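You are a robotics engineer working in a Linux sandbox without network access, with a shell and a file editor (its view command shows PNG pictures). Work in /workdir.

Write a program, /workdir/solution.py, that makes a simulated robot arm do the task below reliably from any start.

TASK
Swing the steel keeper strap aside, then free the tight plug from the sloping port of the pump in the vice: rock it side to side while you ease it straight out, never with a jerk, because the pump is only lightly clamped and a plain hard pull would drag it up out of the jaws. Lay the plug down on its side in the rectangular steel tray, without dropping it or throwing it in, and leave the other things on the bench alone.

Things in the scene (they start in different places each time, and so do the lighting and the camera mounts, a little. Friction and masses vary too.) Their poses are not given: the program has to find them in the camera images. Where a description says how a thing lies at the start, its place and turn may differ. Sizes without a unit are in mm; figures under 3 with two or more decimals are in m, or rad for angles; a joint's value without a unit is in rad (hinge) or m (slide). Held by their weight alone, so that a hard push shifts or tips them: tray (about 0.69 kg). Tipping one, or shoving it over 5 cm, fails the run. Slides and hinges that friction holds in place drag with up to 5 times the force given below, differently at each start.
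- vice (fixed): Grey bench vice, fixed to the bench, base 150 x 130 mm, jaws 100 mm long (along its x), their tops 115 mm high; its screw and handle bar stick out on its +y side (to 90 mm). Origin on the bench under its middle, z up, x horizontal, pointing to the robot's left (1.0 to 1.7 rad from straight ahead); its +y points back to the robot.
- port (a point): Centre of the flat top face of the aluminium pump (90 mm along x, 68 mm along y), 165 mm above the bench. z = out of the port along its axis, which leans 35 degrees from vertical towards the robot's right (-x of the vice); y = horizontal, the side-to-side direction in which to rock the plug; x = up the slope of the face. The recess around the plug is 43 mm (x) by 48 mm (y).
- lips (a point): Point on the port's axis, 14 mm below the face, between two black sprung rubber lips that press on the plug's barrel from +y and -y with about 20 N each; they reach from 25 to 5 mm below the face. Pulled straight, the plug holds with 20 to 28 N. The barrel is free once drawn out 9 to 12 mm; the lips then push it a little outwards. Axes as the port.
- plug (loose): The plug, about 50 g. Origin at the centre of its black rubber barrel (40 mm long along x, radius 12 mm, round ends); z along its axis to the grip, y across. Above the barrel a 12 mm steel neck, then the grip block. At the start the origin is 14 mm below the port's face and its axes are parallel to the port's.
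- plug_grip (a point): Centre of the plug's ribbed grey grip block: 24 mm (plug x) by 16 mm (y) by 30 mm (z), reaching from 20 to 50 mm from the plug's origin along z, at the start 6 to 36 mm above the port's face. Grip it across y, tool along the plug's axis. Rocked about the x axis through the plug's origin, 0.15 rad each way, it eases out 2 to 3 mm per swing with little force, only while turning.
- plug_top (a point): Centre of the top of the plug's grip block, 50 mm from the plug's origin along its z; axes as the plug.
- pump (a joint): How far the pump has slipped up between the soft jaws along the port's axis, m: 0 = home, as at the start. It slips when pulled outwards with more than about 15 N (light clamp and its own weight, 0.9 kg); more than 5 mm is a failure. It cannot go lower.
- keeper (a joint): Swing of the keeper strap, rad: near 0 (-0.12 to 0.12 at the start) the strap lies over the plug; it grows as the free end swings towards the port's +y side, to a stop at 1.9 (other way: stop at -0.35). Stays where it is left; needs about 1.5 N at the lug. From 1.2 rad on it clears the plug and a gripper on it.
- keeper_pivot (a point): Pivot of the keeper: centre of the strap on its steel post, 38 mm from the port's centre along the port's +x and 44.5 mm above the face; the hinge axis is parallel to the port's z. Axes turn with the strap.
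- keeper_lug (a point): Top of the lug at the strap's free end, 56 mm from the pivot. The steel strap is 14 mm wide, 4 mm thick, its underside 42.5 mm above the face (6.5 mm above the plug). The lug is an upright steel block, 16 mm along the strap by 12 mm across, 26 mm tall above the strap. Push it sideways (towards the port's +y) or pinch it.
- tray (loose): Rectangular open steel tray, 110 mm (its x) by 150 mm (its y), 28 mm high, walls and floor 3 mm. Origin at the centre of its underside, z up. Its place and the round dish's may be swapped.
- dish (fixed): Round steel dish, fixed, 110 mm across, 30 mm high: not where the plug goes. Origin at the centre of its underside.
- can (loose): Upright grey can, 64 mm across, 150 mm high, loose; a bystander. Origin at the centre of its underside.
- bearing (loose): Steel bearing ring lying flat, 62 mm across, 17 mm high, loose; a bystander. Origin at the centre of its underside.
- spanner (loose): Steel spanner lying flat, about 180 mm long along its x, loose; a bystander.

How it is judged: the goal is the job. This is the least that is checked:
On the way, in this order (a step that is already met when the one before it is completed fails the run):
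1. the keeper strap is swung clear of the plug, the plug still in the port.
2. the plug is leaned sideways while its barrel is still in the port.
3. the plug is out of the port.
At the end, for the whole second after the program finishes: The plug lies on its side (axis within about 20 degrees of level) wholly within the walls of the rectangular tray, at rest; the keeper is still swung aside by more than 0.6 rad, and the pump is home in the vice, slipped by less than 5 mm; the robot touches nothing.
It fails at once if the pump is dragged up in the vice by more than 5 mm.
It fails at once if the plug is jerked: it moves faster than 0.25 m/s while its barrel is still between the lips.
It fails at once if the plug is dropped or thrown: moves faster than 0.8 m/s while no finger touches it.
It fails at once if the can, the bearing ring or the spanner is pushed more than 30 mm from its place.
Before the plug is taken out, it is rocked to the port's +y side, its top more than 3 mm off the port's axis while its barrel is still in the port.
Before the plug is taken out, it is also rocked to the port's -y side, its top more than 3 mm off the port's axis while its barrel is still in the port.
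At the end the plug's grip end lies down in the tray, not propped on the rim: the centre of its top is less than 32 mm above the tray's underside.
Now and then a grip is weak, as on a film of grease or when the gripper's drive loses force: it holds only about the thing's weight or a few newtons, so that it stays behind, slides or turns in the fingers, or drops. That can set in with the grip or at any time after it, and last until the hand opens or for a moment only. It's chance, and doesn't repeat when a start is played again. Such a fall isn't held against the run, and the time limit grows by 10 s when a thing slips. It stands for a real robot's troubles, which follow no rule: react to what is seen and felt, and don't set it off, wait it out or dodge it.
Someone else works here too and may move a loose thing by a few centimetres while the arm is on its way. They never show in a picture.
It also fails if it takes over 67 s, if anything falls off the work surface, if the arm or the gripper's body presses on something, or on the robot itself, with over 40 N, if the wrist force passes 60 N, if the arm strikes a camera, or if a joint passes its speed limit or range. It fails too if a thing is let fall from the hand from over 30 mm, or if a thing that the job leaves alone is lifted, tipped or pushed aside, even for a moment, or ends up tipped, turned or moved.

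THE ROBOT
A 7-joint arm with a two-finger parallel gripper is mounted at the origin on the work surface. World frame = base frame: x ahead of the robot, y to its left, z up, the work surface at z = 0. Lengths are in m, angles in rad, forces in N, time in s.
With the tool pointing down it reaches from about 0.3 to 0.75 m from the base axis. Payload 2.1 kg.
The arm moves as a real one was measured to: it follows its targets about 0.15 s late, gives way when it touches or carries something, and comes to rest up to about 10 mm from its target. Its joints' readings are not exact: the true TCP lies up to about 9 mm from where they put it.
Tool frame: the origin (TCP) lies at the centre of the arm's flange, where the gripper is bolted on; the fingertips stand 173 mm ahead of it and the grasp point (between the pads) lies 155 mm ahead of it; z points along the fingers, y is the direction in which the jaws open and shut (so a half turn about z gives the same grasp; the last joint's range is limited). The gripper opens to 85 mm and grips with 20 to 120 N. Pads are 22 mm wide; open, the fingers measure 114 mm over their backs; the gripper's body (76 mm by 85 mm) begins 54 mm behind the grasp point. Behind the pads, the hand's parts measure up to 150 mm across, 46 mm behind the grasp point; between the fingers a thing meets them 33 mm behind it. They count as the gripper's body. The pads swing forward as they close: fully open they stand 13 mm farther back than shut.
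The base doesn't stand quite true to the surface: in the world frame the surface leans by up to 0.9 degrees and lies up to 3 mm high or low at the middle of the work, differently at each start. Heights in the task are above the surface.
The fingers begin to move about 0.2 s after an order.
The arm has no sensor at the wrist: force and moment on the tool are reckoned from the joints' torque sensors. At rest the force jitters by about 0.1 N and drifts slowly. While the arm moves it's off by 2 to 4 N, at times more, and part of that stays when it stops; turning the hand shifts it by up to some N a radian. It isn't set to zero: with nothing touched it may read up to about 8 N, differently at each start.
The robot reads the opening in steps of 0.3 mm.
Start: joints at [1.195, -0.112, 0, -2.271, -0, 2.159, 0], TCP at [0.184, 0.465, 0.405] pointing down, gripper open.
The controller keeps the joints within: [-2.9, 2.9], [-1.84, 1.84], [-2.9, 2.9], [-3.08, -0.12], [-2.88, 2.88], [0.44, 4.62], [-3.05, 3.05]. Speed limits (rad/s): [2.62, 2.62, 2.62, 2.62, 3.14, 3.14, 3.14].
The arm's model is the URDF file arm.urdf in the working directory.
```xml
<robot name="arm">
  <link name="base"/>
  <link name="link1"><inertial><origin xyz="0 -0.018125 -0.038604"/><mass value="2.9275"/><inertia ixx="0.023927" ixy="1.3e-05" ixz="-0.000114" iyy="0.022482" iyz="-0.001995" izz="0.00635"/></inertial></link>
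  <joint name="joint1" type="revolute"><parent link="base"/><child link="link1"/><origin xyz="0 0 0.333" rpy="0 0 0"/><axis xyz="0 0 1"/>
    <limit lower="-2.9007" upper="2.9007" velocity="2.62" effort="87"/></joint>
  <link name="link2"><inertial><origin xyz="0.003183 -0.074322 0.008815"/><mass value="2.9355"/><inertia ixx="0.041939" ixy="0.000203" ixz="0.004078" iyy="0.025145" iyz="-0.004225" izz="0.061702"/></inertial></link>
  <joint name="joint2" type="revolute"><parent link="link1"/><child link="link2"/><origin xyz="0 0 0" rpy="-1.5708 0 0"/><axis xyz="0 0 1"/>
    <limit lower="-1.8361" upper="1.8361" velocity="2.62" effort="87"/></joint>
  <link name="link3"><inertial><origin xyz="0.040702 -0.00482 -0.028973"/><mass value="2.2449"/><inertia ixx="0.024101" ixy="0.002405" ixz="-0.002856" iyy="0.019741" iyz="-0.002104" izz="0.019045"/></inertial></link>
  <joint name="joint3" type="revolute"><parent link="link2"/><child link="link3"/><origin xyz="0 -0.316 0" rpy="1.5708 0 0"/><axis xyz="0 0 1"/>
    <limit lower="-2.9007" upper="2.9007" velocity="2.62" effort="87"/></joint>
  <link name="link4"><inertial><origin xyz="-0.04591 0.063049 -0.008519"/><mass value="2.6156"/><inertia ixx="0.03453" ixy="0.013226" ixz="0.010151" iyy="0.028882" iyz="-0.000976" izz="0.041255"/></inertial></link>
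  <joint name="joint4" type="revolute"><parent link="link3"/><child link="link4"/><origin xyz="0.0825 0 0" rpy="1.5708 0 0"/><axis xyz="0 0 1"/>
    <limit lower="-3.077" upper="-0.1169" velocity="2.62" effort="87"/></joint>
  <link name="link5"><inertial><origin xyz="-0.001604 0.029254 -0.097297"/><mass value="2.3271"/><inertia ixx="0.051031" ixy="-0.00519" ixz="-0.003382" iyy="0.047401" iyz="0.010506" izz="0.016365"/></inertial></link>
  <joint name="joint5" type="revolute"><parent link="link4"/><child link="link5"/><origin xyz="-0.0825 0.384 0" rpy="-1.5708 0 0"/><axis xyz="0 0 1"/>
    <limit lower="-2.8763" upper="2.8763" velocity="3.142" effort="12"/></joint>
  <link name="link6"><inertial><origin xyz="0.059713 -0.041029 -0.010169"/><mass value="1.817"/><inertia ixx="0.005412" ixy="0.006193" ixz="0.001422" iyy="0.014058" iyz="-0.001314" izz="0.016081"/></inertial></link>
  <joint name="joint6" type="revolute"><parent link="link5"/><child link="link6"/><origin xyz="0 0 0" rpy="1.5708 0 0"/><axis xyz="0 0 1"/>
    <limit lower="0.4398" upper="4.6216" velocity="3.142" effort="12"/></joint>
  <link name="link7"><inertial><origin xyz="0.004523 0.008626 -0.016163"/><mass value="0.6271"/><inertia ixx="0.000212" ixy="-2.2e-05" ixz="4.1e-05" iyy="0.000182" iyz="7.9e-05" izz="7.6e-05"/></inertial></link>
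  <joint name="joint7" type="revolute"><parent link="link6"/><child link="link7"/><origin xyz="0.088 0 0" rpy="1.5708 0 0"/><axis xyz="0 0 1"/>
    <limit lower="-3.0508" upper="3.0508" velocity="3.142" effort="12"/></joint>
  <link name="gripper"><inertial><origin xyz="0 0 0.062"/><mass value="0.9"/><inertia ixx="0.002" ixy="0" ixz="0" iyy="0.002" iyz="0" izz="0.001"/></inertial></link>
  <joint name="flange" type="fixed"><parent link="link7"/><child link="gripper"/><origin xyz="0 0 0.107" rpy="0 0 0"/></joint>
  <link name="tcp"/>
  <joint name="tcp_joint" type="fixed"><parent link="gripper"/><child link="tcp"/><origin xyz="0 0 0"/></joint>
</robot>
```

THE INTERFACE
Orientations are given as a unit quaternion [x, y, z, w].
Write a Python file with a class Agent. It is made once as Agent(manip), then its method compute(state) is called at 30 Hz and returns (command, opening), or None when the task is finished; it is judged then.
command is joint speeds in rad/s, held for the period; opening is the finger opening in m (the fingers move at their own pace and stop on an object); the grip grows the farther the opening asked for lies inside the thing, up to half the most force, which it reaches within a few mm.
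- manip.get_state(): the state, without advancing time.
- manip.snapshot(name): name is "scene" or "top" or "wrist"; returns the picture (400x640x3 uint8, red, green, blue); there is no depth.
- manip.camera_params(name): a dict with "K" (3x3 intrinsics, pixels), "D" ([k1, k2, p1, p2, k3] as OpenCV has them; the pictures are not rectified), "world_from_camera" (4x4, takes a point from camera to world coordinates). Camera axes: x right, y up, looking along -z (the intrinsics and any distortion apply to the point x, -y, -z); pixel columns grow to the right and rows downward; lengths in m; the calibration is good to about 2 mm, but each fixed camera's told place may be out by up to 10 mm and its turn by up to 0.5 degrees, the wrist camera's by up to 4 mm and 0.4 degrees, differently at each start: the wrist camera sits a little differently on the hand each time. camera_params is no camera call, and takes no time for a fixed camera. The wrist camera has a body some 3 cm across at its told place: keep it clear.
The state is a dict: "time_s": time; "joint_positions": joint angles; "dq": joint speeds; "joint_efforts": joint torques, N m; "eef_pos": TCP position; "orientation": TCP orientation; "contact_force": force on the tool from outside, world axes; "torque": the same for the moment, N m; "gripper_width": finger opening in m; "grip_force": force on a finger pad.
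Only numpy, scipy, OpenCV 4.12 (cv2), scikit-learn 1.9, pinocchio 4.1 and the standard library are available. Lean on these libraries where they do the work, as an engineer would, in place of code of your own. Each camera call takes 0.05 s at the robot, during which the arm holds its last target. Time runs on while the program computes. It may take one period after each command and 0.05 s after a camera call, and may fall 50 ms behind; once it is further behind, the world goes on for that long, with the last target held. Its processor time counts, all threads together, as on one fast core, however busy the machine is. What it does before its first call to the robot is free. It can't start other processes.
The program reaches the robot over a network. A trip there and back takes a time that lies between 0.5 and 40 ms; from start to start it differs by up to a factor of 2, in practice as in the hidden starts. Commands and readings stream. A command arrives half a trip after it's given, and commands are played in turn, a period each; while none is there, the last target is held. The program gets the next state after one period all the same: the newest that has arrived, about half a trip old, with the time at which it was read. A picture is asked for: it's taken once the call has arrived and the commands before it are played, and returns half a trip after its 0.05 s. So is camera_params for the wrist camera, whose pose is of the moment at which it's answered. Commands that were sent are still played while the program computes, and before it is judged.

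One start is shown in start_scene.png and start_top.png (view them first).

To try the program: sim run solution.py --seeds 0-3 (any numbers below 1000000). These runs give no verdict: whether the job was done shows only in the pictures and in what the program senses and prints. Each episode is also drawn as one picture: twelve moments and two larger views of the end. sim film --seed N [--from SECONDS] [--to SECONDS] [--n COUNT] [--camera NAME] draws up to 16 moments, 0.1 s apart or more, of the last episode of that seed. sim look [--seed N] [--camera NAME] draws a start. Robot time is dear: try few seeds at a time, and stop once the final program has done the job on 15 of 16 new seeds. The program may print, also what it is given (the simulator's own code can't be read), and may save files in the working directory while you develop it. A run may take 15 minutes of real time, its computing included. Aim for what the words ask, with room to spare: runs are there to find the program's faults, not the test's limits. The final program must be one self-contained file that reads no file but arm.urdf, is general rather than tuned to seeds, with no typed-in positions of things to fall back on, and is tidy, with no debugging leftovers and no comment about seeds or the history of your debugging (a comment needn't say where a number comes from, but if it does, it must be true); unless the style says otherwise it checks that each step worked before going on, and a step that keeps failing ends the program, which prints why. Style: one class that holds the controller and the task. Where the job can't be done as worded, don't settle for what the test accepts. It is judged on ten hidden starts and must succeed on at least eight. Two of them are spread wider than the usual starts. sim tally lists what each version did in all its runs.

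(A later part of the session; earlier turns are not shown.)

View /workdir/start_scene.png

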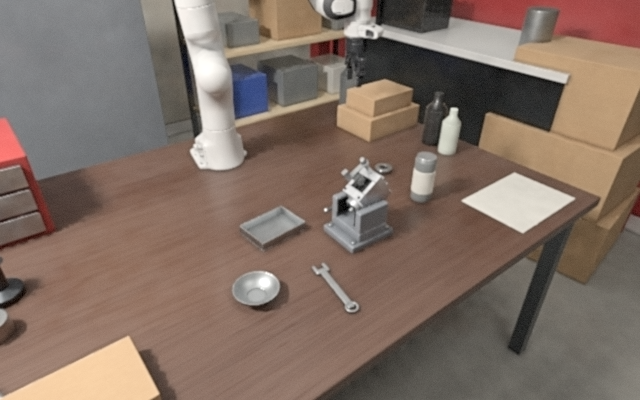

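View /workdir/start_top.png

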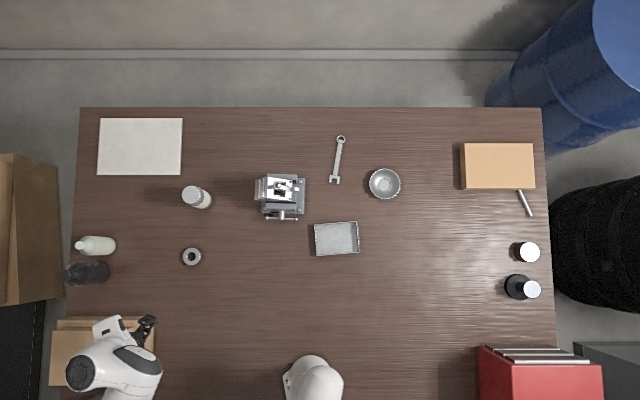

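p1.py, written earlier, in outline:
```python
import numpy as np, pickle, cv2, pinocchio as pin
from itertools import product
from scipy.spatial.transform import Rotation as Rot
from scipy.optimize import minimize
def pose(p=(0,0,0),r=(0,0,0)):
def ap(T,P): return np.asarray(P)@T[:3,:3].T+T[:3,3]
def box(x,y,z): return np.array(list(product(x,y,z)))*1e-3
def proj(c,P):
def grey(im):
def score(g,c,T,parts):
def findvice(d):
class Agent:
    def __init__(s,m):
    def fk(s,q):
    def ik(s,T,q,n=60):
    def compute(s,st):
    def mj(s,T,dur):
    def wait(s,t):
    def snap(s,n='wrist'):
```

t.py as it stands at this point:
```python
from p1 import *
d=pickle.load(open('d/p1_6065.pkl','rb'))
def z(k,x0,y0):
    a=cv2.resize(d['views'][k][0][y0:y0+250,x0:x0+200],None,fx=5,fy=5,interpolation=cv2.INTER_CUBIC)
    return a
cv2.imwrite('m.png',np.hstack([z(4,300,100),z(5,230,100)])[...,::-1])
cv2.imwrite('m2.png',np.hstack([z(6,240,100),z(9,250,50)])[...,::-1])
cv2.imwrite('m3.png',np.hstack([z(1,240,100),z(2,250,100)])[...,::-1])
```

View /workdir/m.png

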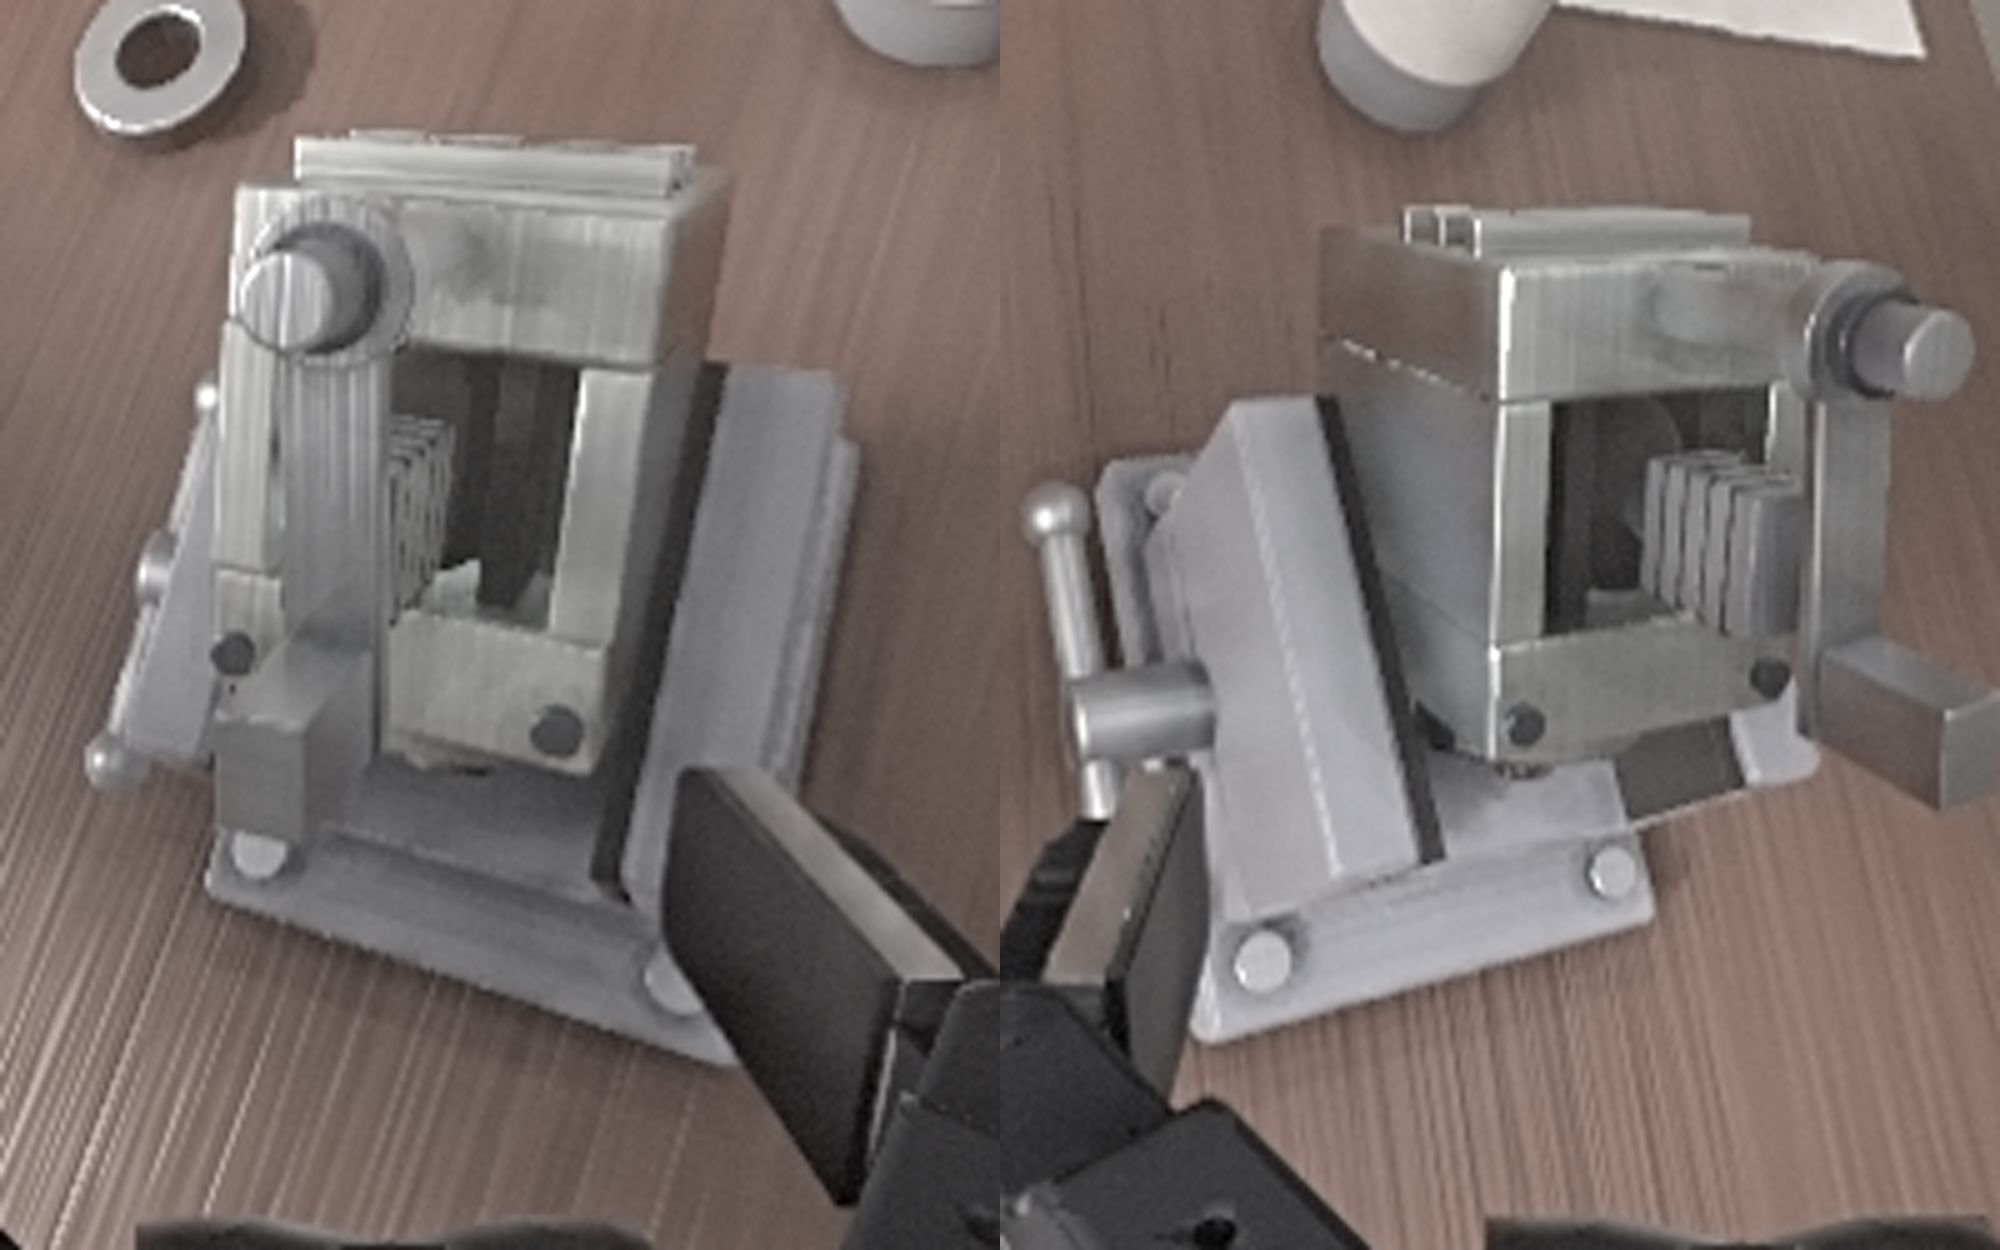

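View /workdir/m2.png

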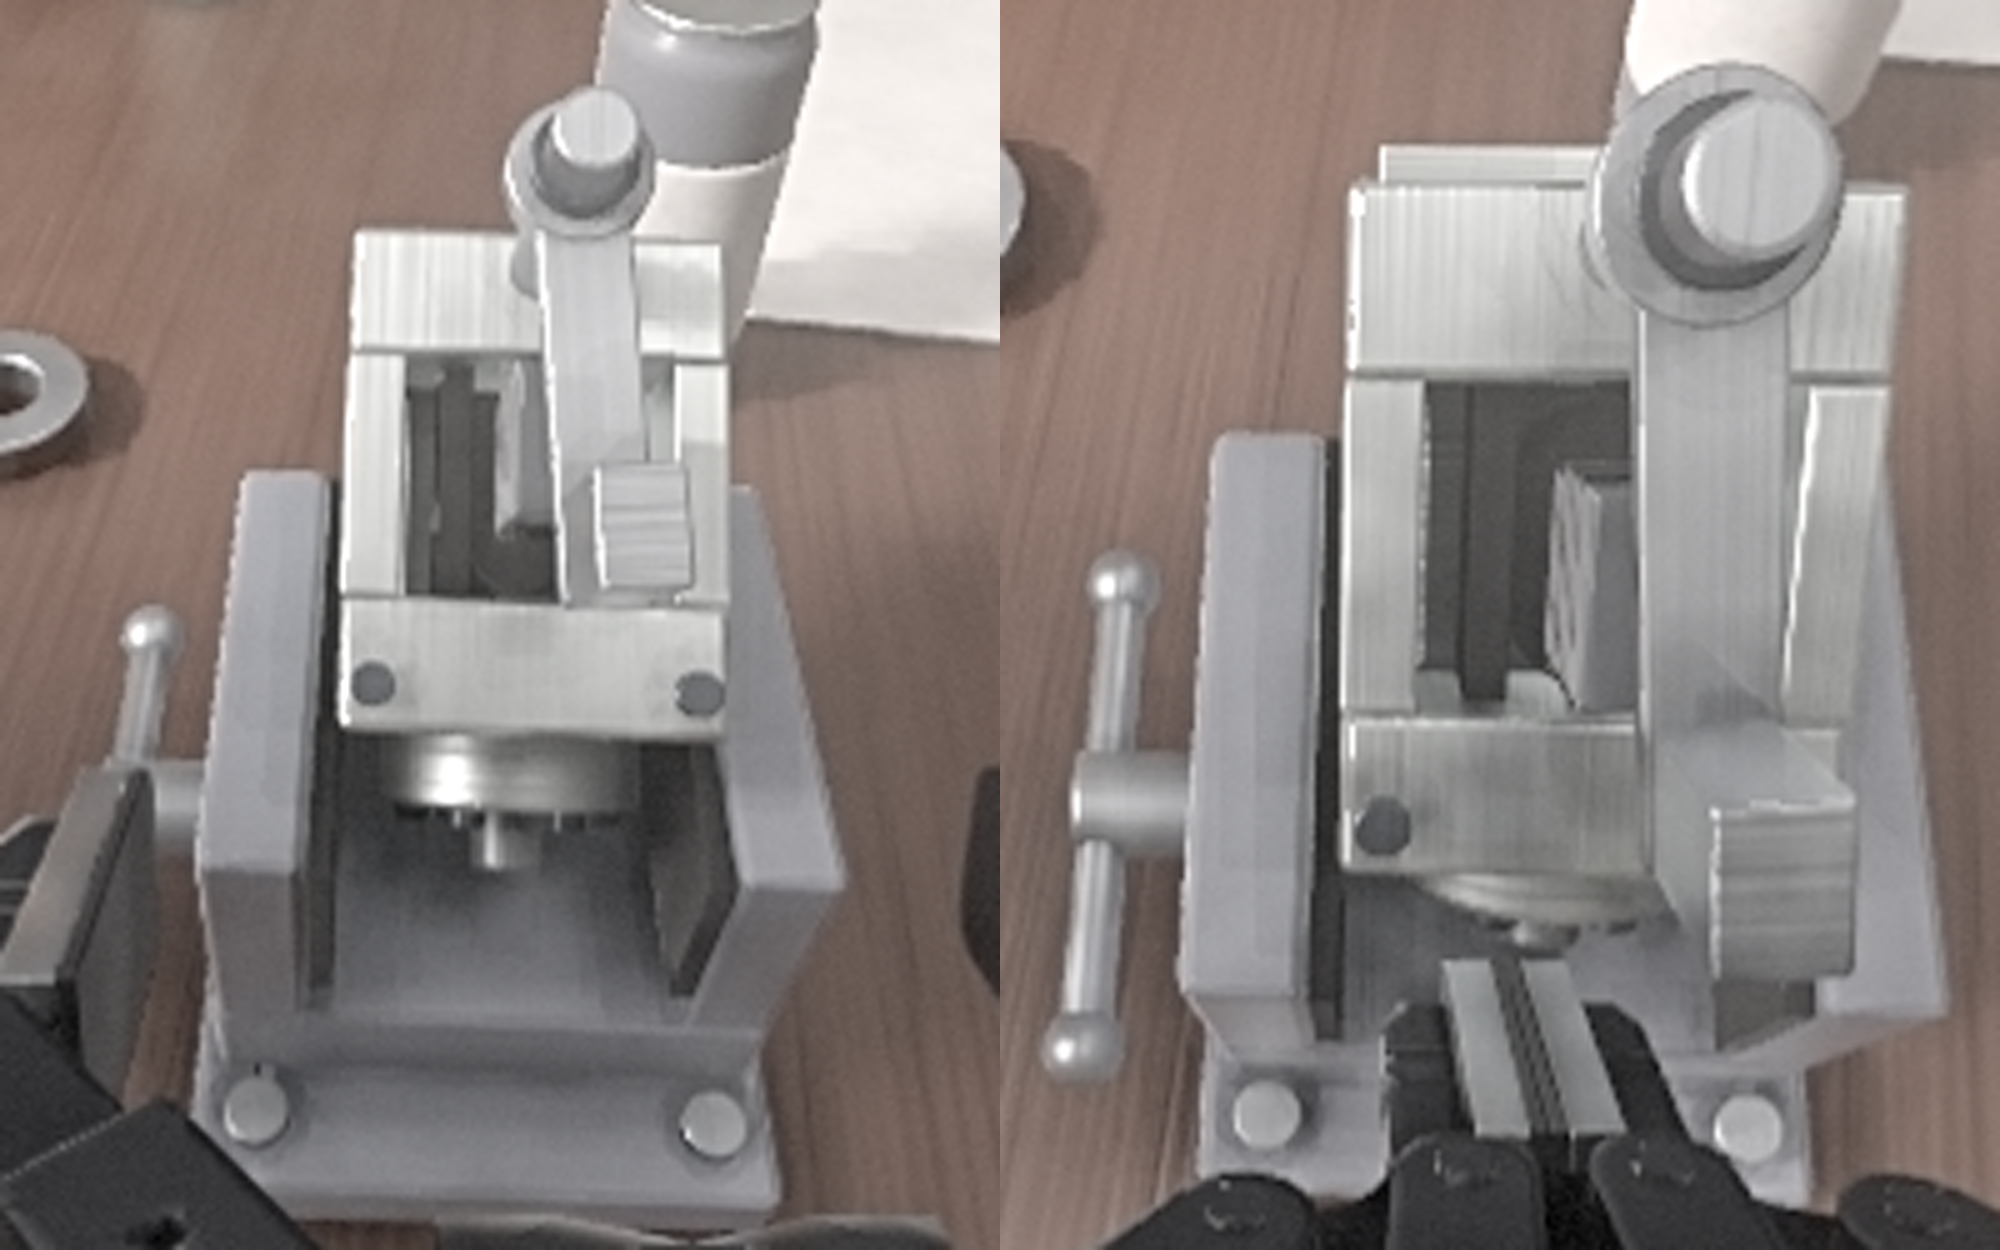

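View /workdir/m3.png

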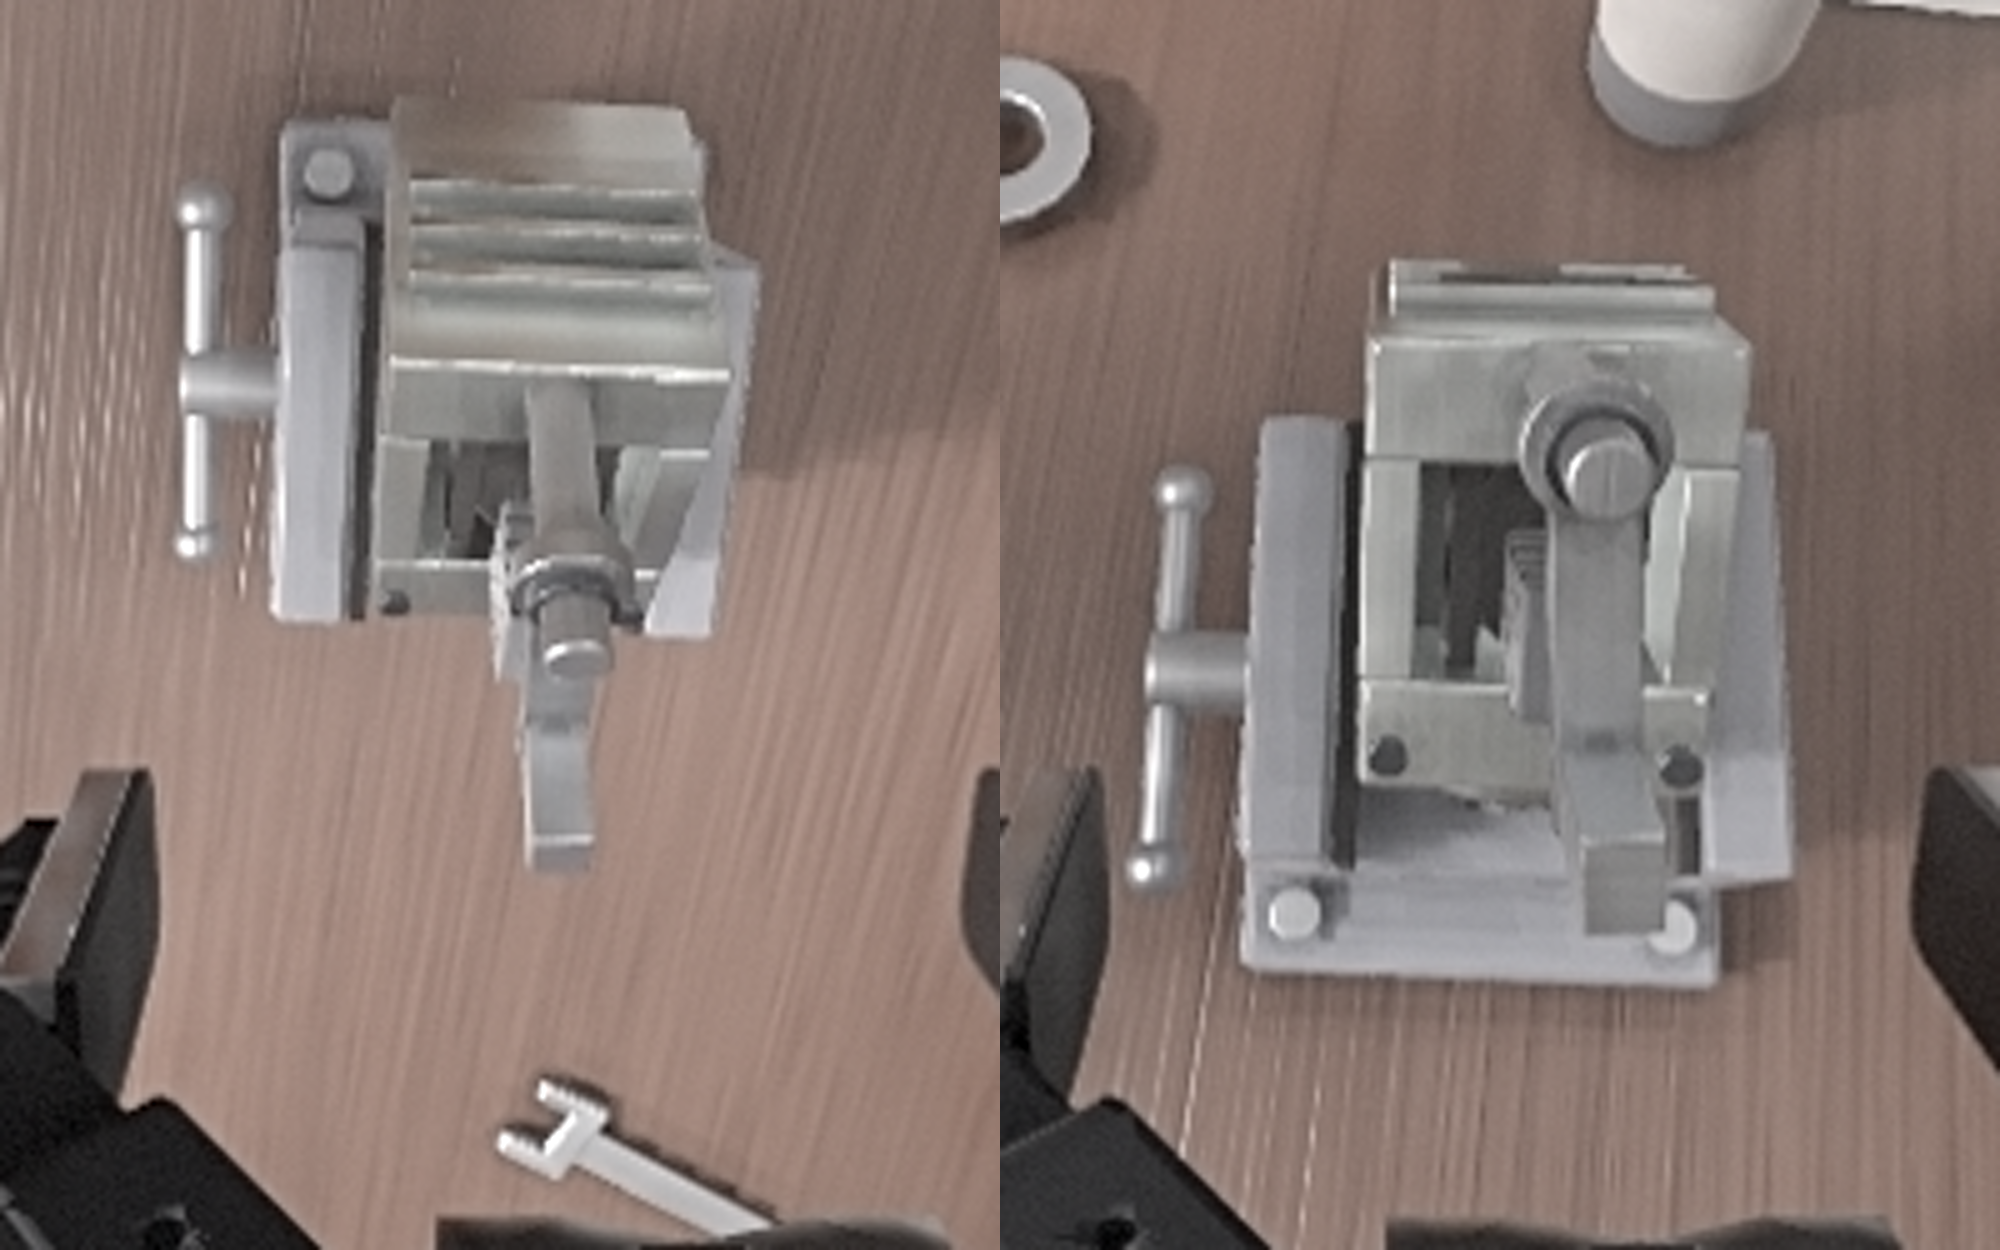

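```bash
cd /workdir; cat > t.py <<'E'
from p1 import *
from scipy.optimize import least_squares
np.set_printoptions(precision=1,suppress=True)
d=pickle.load(open('d/p1_6065.pkl','rb'))
off={4:(300,100,0),5:(230,100,1000),6:(240,100,0),9:(250,50,1000),1:(240,100,0),2:(250,100,1000)}
obs={
'f++':{4:(237,184),5:(1503,266),6:(355,230),9:(1350,184),1:(390,358),2:(1370,340)},
'f+-':{4:(672,218),6:(722,240),9:(1905,190),1:(730,375),2:(1750,345)},
'f-+':{5:(1490,765),6:(338,728),9:(1342,870),2:(1360,783)},
'f--':{4:(592,775),6:(724,742)},
'r++':{5:(1550,402),6:(405,357),9:(1425,380),2:(1420,462)},
'r-+':{5:(1543,635),6:(405,594),9:(1415,712),2:(1412,678)},
'r+-':{4:(582,370),6:(675,364),9:(1812,388),2:(1688,470)},
's+':{4:(233,652),5:(1525,724),6:(373,683),9:(1383,826),1:(395,602),2:(1388,756)},
's-':{4:(557,730),5:(1771,678),6:(700,694),2:(1682,766)},
'cap':{4:(286,298),5:(1938,352),6:(596,127),9:(1760,175),1:(578,655),2:(1610,478)},
'hub':{4:(328,281),6:(579,168),9:(1717,195),2:(1597,447)},
'lug-+':{4:(215,828),5:(1943,808),6:(603,587),9:(1714,976),2:(1586,932),1:(533,868)},
'lug+-':{4:(303,730),6:(686,464),9:(1853,797),2:(1664,845),1:(592,840)},
'jaw+,+x,out':{5:(1232,400),6:(243,472),9:(1214,433),1:(282,250),2:(1263,417)},
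'jaw+,+x,in':{5:(1315,397),6:(326,472),9:(1322,435),1:(360,250),2:(1346,420)},
'jaw+,-x,out':{5:(1333,878),6:(203,870),9:(1186,992),1:(275,620)},
'jaw+,-x,in':{5:(1422,862),6:(297,872),9:(1310,995),1:(345,622)},
'jaw-,-x,out':{5:(1820,770),6:(845,888),9:(1945,1013),1:(712,636),2:(1794,876)},
'jaw-,-x,in':{5:(1748,786),6:(742,885),9:(1820,1010),1:(645,634),2:(1705,874)},
'jaw-,+x,out':{4:(838,372),6:(752,487),1:(760,265),2:(1772,433)},
'base-+':{4:(205,893),5:(1195,1045),2:(1243,968)},
'base--':{5:(1655,918),6:(780,1200),2:(1718,986)},
'base++':{5:(1100,462),1:(283,120)},
'bolt+':{4:(258,852),5:(1263,960),6:(254,1107),9:(1266,1114),2:(1295,912)},
'bolt-':{5:(1613,870),6:(714,1124),9:(1749,1127),2:(1670,926)},
'ball+':{5:(1057,516),6:(152,635),9:(1123,585),1:(204,210),2:(1184,494)},
'ball-':{4:(110,765),9:(1082,1048),1:(195,538),2:(1153,866)},
}
known={'f++':(45,34,0),'f+-':(45,-34,0),'f-+':(-45,34,0),'f--':(-45,-34,0),'r++':(21.5,24,0),'r-+':(-21.5,24,0),'r+-':(21.5,-24,0)}
free=[k for k in obs if k not in known]
def uv(k,p): o=off[k];return np.array([(p[0]-o[2]+.5)/5-.5+o[0],(p[1]+.5)/5-.5+o[1]])
def res(x):
    V=pose(x[:3],(0,0,x[5]))@pose(r=(x[3],x[4],0));r=[x[3:5]/.01,x[6:9]/.002,x[9:12]/.004]
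    cams={}
    for i,k in enumerate(off):
        e=x[12+6*i:18+6*i];c=dict(d['views'][k][1]);c['world_from_camera']=c['world_from_camera']@pose(x[6:9],x[9:12])@pose(e[:3],e[3:]);cams[k]=c;r+=[e[:3]/.002,e[3:]/.004]
    for n in obs:
        p=ap(PORT,np.array(known[n])*1e-3) if n in known else x[48+3*free.index(n):][:3]
        for k,q in obs[n].items(): r.append(proj(cams[k],ap(V,p)[None])[0]-uv(k,q))
    return np.concatenate(r)
x=np.zeros(48+3*len(free));x[[0,1,5]]=d['x'];x[50::3]=.12
s=least_squares(res,x,x_scale=.01);x=s.x
print(np.sqrt(np.mean(s.fun**2)),x[:12]*1e3,d['x']*1e3)
for i,n in enumerate(free):
    p=x[48+3*i:][:3];print(n,p*1e3,ap(np.linalg.inv(PORT),p)*1e3)
A=Agent(None)
for im,c,st in d['views']:
    i=np.argmin([abs(l[0]['time_s']-st['time_s']+.1) for l in d['log']])
    q=d['log'][i][1]
    print(round(st['time_s'],2),(st['joint_positions']-q)*1e3,(st['eef_pos']-A.fk(q)[:3,3])*1e3,st['contact_force'],st['gripper_width'],st['grip_force'])
t=np.diff([l[0]['time_s'] for l in d['log']]);print(np.round(t[t>.04]*1e3))
E
python t.py
```

```text
0.36142359920273115 [ 617.8  206.1   -4.5    3.3    4.2 1654.6   -1.     1.     0.3    2.9
    1.7    2.6] [ 606.5  225.  1687.1]
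s+ [-32.   28.3 145.8] [-37.2  28.3   2.6]
s- [-32.1 -28.4 145.6] [-37.4 -28.4   2.5]
cap [ -4.3  -0.2 239. ] [39.  -0.2 63.1]
hub [  4.3  -0.2 226.9] [39.1 -0.2 48.2]
lug-+ [-63.7   0.4 211.2] [-25.7   0.4  74.4]
lug+- [-50.7  -9.7 220.3] [-9.8 -9.7 74.3]
jaw+,+x,out [ 48.6  59.4 115.4] [ 11.3  59.4 -68.5]
jaw+,+x,in [ 49.   40.3 114.5] [ 11.2  40.3 -69.4]
jaw+,-x,out [-50.1  58.5 112.3] [-71.3  58.5 -14.5]
jaw+,-x,in [-50.3  40.  112.4] [-71.4  40.  -14.2]
jaw-,-x,out [-50.5 -58.6 112.7] [-71.4 -58.6 -13.9]
jaw-,-x,in [-50.5 -39.9 112. ] [-71.7 -39.9 -14.5]
jaw-,+x,out [ 49.5 -58.4 113.8] [ 11.2 -58.4 -70.4]
base-+ [-76.3  67.1   8.7] [-152.1   67.1  -84.3]
base-- [-75.6 -63.3  19.5] [-145.4  -63.3  -75.8]
base++ [75.9 65.9 15.8] [ -23.4   65.9 -165.8]
bolt+ [-61.3  51.4  26.1] [-129.9   51.4  -78.7]
bolt- [-61.1 -50.6  23.8] [-131.   -50.6  -80.6]
ball+ [50.2 86.4 50.1] [ -24.8   86.4 -122.9]
ball- [-51.3  88.   46.7] [-109.9   88.   -67.5]
0.43 [ 0. -0.  0. -0. -0. -0. -0.] [-0. -0. -0.] [-0.4 -2.3 -0.6] 0.085412 0.0
4.3 [  4.5 -19.    3.3 -32.4 -20.   29.6  -7.5] [-3.8 -0.9 -1.5] [-5.4  3.9 -1. ] 0.08508600000000001 0.0
7.17 [ 12.2   1.  -12.4   5.8 -24.5 -14.9  24.5] [-1.1  0.4  0.9] [-6.   1.5  0.2] 0.08508600000000001 0.0
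9.04 [  8.1   1.8  -8.5   6.7 -24.4 -21.7  24.8] [-1.4  0.9  0.5] [-3.8  0.8  2.3] 0.08508600000000001 0.0
11.42 [ -7.  -32.7 -18.6 -57.8  18.5  31.3 -17.3] [-0.4 -1.  -0. ] [-1.6  0.7  0.4] 0.08508600000000001 0.0
14.79 [ 17.9  21.5 -23.   13.7 -30.9 -20.8  24.6] [ 4.1  0.8 -3.3] [-4.7  3.3 -2.1] 0.08508600000000001 0.0
17.67 [  4.7 -18.9  -4.1 -27.2  18.1  33.4 -17.3] [-2.7  1.5 -0. ] [-5.4  0.2  0.6] 0.08508600000000001 0.0
20.04 [-17.   23.8  15.6  23.1  11.6 -30.  -13.9] [ 3.3 -0.7 -3.1] [-3.2 -1.1  0.1] 0.040098 0.0
21.42 [-17.   23.8  15.6  23.1  11.6 -30.  -13.9] [ 3.3 -0.7 -3.1] [-3.1 -1.2  0. ] 0.0 0.0
23.29 [-14.5   2.4  11.8   2.7   8.4 -22.5  15.1] [-1.4 -0.5  0.2] [-4.2  0.5  1.7] 0.0 0.0
[367. 100. 100. 100. 108. 108. 108. 108. 108. 108.]
```

```bash
cd /workdir; python -c "import matplotlib; print(matplotlib.__version__)"; cat > pl.py <<'E'
import numpy as np,cv2
COL=[(200,0,0),(0,140,0),(0,0,220),(0,150,200),(160,0,160),(120,120,0),(0,0,0)]
def plot(t,rows,fn='m.png',W=1800,H=190):
    out=[]
    for name,Y in rows:
        Y=np.asarray(Y,float).reshape(len(t),-1);im=np.full((H,W,3),255,np.uint8);lo,hi=np.nanmin(Y),np.nanmax(Y);hi+=1e-9
        X=60+(t-t[0])/(t[-1]-t[0])*(W-70);f=lambda y:H-10-(y-lo)/(hi-lo)*(H-20)
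        st=10**np.floor(np.log10((hi-lo)/2));st*=[1,2,5][int((hi-lo)/st>7)+int((hi-lo)/st>14)]
        for v in np.arange(np.ceil(lo/st)*st,hi,st):
            cv2.line(im,(60,int(f(v))),(W,int(f(v))),(220,)*3);cv2.putText(im,'%.3g'%round(v,6),(2,int(f(v))+4),0,.4,(0,0,0))
        for s in range(int(t[0])+1,int(t[-1])+1):
            x=int(np.interp(s,t,X));cv2.line(im,(x,0),(x,H),(230,)*3);cv2.putText(im,str(s),(x,H-1),0,.35,(0,0,0))
        for j in range(Y.shape[1]): cv2.polylines(im,[(np.c_[X,f(Y[:,j])]*16).astype(np.int32)],False,COL[j%7],1,16,4)
        cv2.putText(im,name,(70,14),0,.5,(0,0,0));im[-1]=0;out.append(im)
    cv2.imwrite(fn,np.vstack(out)[...,::-1])
E
cat > t.py <<'E'
from p1 import *
from pl import plot
d=pickle.load(open('d/p1_6065.pkl','rb'));A=Agent(None);L=d['log']
t=np.array([l[0]['time_s'] for l in L]);q=np.array([l[0]['joint_positions'] for l in L]);dq=np.array([l[0]['dq'] for l in L]);qc=np.array([l[1] for l in L]);qc=np.vstack([qc[:1],qc[:1],qc[:-2]])
T=[]
for kx in (400,750):
  tau=[]
  for a,b,v in zip(q,qc,dq):
    J=pin.computeFrameJacobian(A.model,A.data,a,A.fid,pin.LOCAL_WORLD_ALIGNED)
    K=J.T@np.diag([kx]*3+[15]*3)@J+np.diag([40,30,50,25,35,25,10]);D=J.T@np.diag([37]*3+[2]*3)@J+np.diag([4,6,5,5,3,2,1])
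    tau.append(K@(b-a)-D@v)
  T.append(np.array(tau))
plot(t,[(f'j{j+1}',np.c_[T[0][:,j],T[1][:,j],dq[:,j]].clip(-4,4)) for j in range(7)]+[('F',[l[0]['contact_force'] for l in L])])
E
python t.py
```

View /workdir/m.png

```text
Traceback (most recent call last):
  File "<string>", line 1, in <module>
    import matplotlib; print(matplotlib.__version__)
    ^^^^^^^^^^^^^^^^^
ModuleNotFoundError: No module named 'matplotlib'
```

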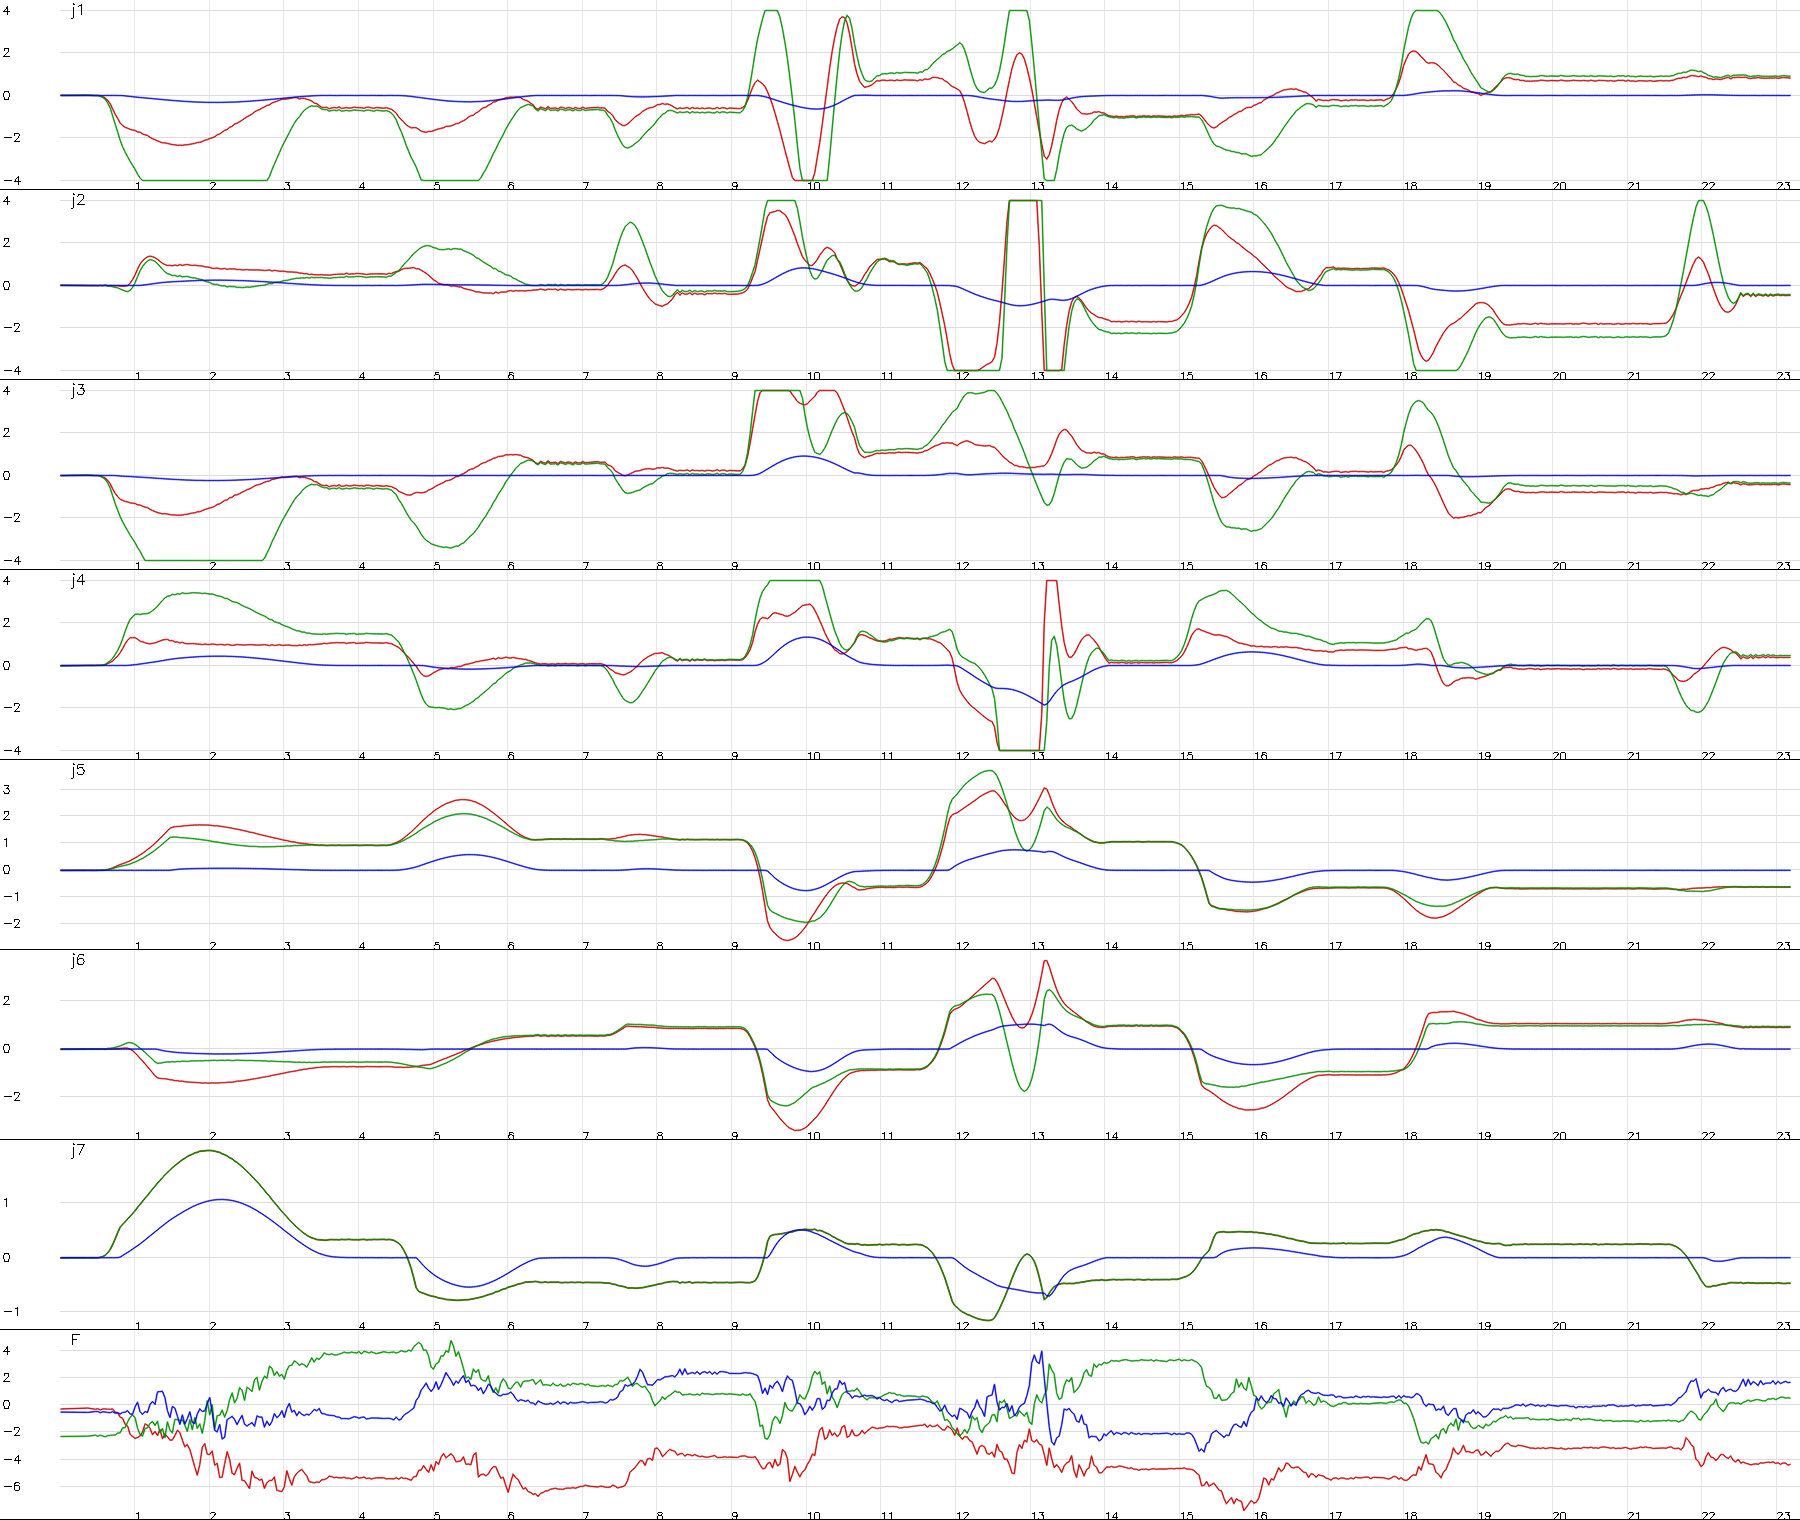

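```bash
cd /workdir; cat > t.py <<'E'
from p1 import *
from scipy.signal import savgol_filter
np.set_printoptions(precision=2,suppress=True,linewidth=160)
d=pickle.load(open('d/p1_6065.pkl','rb'));A=Agent(None);L=d['log']
t=np.array([l[0]['time_s'] for l in L]);q=np.array([l[0]['joint_positions'] for l in L]);dq=np.array([l[0]['dq'] for l in L]);qc0=np.array([l[1] for l in L])
dd=savgol_filter(dq,5,2,deriv=1,delta=DT,axis=0)
for de in (.03,.05,.067,.083,.1,.12):
  qc=np.array([np.interp(t-de,t,qc0[:,j]) for j in range(7)]).T
  X=[];Y=[]
  for a,b,v,w in zip(q,qc,dq,dd):
    J=pin.computeFrameJacobian(A.model,A.data,a,A.fid,pin.LOCAL_WORLD_ALIGNED);e=b-a
    tau=pin.rnea(A.model,A.data,a,v,w).copy()-pin.rnea(A.model,A.data,a,0*v,0*w)
    P=J[:3].T@J[:3];O=J[3:].T@J[3:]
    x=np.c_[P@e,O@e,-P@v,-O@v,np.diag(e),-np.diag(v),-np.diag(np.sign(v)),-np.eye(7),-np.diag(w)]
    m=np.abs(v)>.02;X.append(x[m]);Y.append(tau[m])
  X=np.vstack(X);Y=np.concatenate(Y);p=np.linalg.lstsq(X,Y,rcond=None)[0]
  print(de,np.std(X@p-Y),np.std(Y),p[:4]);print(p[4:].reshape(-1,7))
E
python t.py
```

```text
0.03 0.497669174115779 0.8684344456359968 [145.51   5.21  14.25   1.28]
[[24.07 -5.91 14.33 -5.85 -0.43  9.56  8.3 ]
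 [ 0.43 -1.73  4.8  -0.93 -0.34  1.48  1.41]
 [ 0.99  0.21  0.04  0.01  0.02  0.35  0.25]
 [-0.    0.    0.15  0.01  0.01 -0.04 -0.06]
 [-0.56 -1.01  0.01 -0.33  0.    0.18  0.16]]
0.05 0.4891008590348673 0.8684344456359968 [159.13   5.1   12.72   1.12]
[[27.46 -1.74 19.3  -4.34  2.17  9.77  7.71]
 [ 0.99 -0.72  5.43 -0.31  0.12  1.34  1.19]
 [ 1.01  0.3   0.06  0.02  0.07  0.35  0.23]
 [-0.01 -0.02  0.15 -0.    0.02 -0.03 -0.05]
 [-0.6  -0.9   0.   -0.28  0.02  0.14  0.11]]
0.067 0.48255808853827936 0.8684344456359968 [169.85   4.57  11.31   0.88]
[[28.53  2.19 22.77 -2.98  4.51  9.62  6.33]
 [ 1.08  0.13  5.65  0.17  0.46  1.19  0.91]
 [ 0.99  0.36  0.06  0.03  0.12  0.33  0.19]
 [-0.01 -0.03  0.13 -0.01  0.02 -0.02 -0.03]
 [-0.69 -0.84 -0.05 -0.25  0.03  0.1   0.07]]
0.083 0.47535535194770184 0.8684344456359968 [179.15   3.75   9.86   0.62]
[[28.35  5.84 25.56 -1.74  6.53  9.38  4.5 ]
 [ 0.94  0.8   5.64  0.57  0.7   1.03  0.61]
 [ 0.96  0.4   0.06  0.03  0.16  0.3   0.13]
 [-0.02 -0.03  0.13 -0.02  0.03 -0.01 -0.02]
 [-0.78 -0.8  -0.11 -0.23  0.03  0.07  0.04]]
0.1 0.4698969245431195 0.8684344456359968 [186.99   2.61   8.14   0.33]
[[26.81  9.75 27.69 -0.47  8.25  9.01  2.17]
 [ 0.6   1.42  5.39  0.93  0.84  0.88  0.31]
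 [ 0.91  0.43  0.05  0.03  0.19  0.26  0.06]
 [-0.03 -0.04  0.12 -0.03  0.04 -0.   -0.  ]
 [-0.9  -0.79 -0.2  -0.22  0.01  0.04  0.01]]
0.12 0.46313108903721584 0.8684344456359968 [193.62   1.24   5.89   0.03]
[[23.96 13.76 29.26  0.78  9.76  8.72 -0.44]
 [ 0.1   1.91  4.85  1.23  0.88  0.75  0.08]
 [ 0.83  0.45  0.03  0.03  0.22  0.22 -0.01]
 [-0.04 -0.03  0.11 -0.04  0.04  0.01  0.01]
 [-1.03 -0.8  -0.29 -0.22 -0.    0.02  0.  ]]
```

```bash
cd /workdir; cat > t.py <<'E'
from p1 import *
from scipy.signal import savgol_filter
np.set_printoptions(precision=2,suppress=True,linewidth=160)
d=pickle.load(open('d/p1_6065.pkl','rb'));A=Agent(None);L=d['log']
t=np.array([l[0]['time_s'] for l in L]);q=np.array([l[0]['joint_positions'] for l in L]);dq=np.array([l[0]['dq'] for l in L]);qc0=np.array([l[1] for l in L])
dd=savgol_filter(dq,5,2,deriv=1,delta=DT,axis=0)
for de in (.03,.05,.067,.083,.1):
  qc=np.array([np.interp(t-de,t,qc0[:,j]) for j in range(7)]).T
  X=[];Y=[]
  for tt,a,b,v,w in zip(t,q,qc,dq,dd):
    if 9<tt<14 or tt<.7: continue
    J=pin.computeFrameJacobian(A.model,A.data,a,A.fid,pin.LOCAL_WORLD_ALIGNED);e=b-a
    tau=pin.rnea(A.model,A.data,a,v,w).copy()-pin.rnea(A.model,A.data,a,0*v,0*w)
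    P=J[:3].T@J[:3];O=J[3:].T@J[3:]
    x=np.c_[P@e,O@e,-P@v,-O@v,-tau,-np.diag(v),-np.diag(np.sign(v)),-np.eye(7),-np.diag(w)]
    m=np.abs(v)>.02;X.append(x[m]);Y.append((-e*[40,30,50,25,35,25,10])[m])
  X=np.vstack(X);Y=np.concatenate(Y);p=np.linalg.lstsq(X,Y,rcond=None)[0]
  print(de,np.std(X@p-Y),np.std(Y),p[:5]);print(p[5:].reshape(-1,7))
E
python t.py
```

```text
0.03 0.12864741007324895 1.7583509095689633 [273.04   2.88  26.26   0.81   0.6 ]
[[ 9.4   7.06 11.36  7.01  6.4   4.46  1.77]
 [ 0.64  0.98  0.12  0.57  0.64  0.67  0.23]
 [ 0.07 -0.51 -0.12  0.34  0.09 -0.02 -0.04]
 [ 0.61  0.44  0.48  0.53  0.49  0.26  0.18]]
0.05 0.11372625555223266 1.6247464681849484 [369.46   4.91  32.36   1.1    0.7 ]
[[ 8.48  6.82 10.3   6.75  5.7   3.98  1.62]
 [ 0.71  1.1   0.15  0.6   0.66  0.68  0.25]
 [ 0.05 -0.61 -0.15  0.39  0.11  0.01 -0.05]
 [ 0.52  0.36  0.44  0.43  0.37  0.18  0.15]]
0.067 0.09963795010511926 1.5120738586589022 [470.95   7.46  36.67   1.4    0.78]
[[ 7.64  6.77  9.34  6.52  5.09  3.58  1.51]
 [ 0.77  1.22  0.18  0.64  0.7   0.69  0.28]
 [ 0.02 -0.72 -0.18  0.45  0.13  0.04 -0.06]
 [ 0.44  0.32  0.4   0.34  0.27  0.12  0.12]]
0.083 0.08858977693406536 1.4057361217659456 [554.08   9.86  36.67   1.59   0.82]
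[[ 6.85  6.77  8.4   6.2   4.5   3.2   1.43]
 [ 0.83  1.32  0.22  0.66  0.75  0.72  0.3 ]
 [ 0.   -0.82 -0.22  0.5   0.15  0.07 -0.06]
 [ 0.36  0.27  0.35  0.26  0.19  0.07  0.09]]
0.1 0.08422789484191993 1.294261746910684 [605.72  12.03  31.49   1.64   0.79]
[[ 6.04  6.76  7.36  5.7   3.9   2.82  1.37]
 [ 0.87  1.37  0.25  0.67  0.79  0.75  0.31]
 [-0.02 -0.9  -0.25  0.53  0.17  0.09 -0.06]
 [ 0.23  0.22  0.21  0.16  0.1   0.01  0.05]]
```

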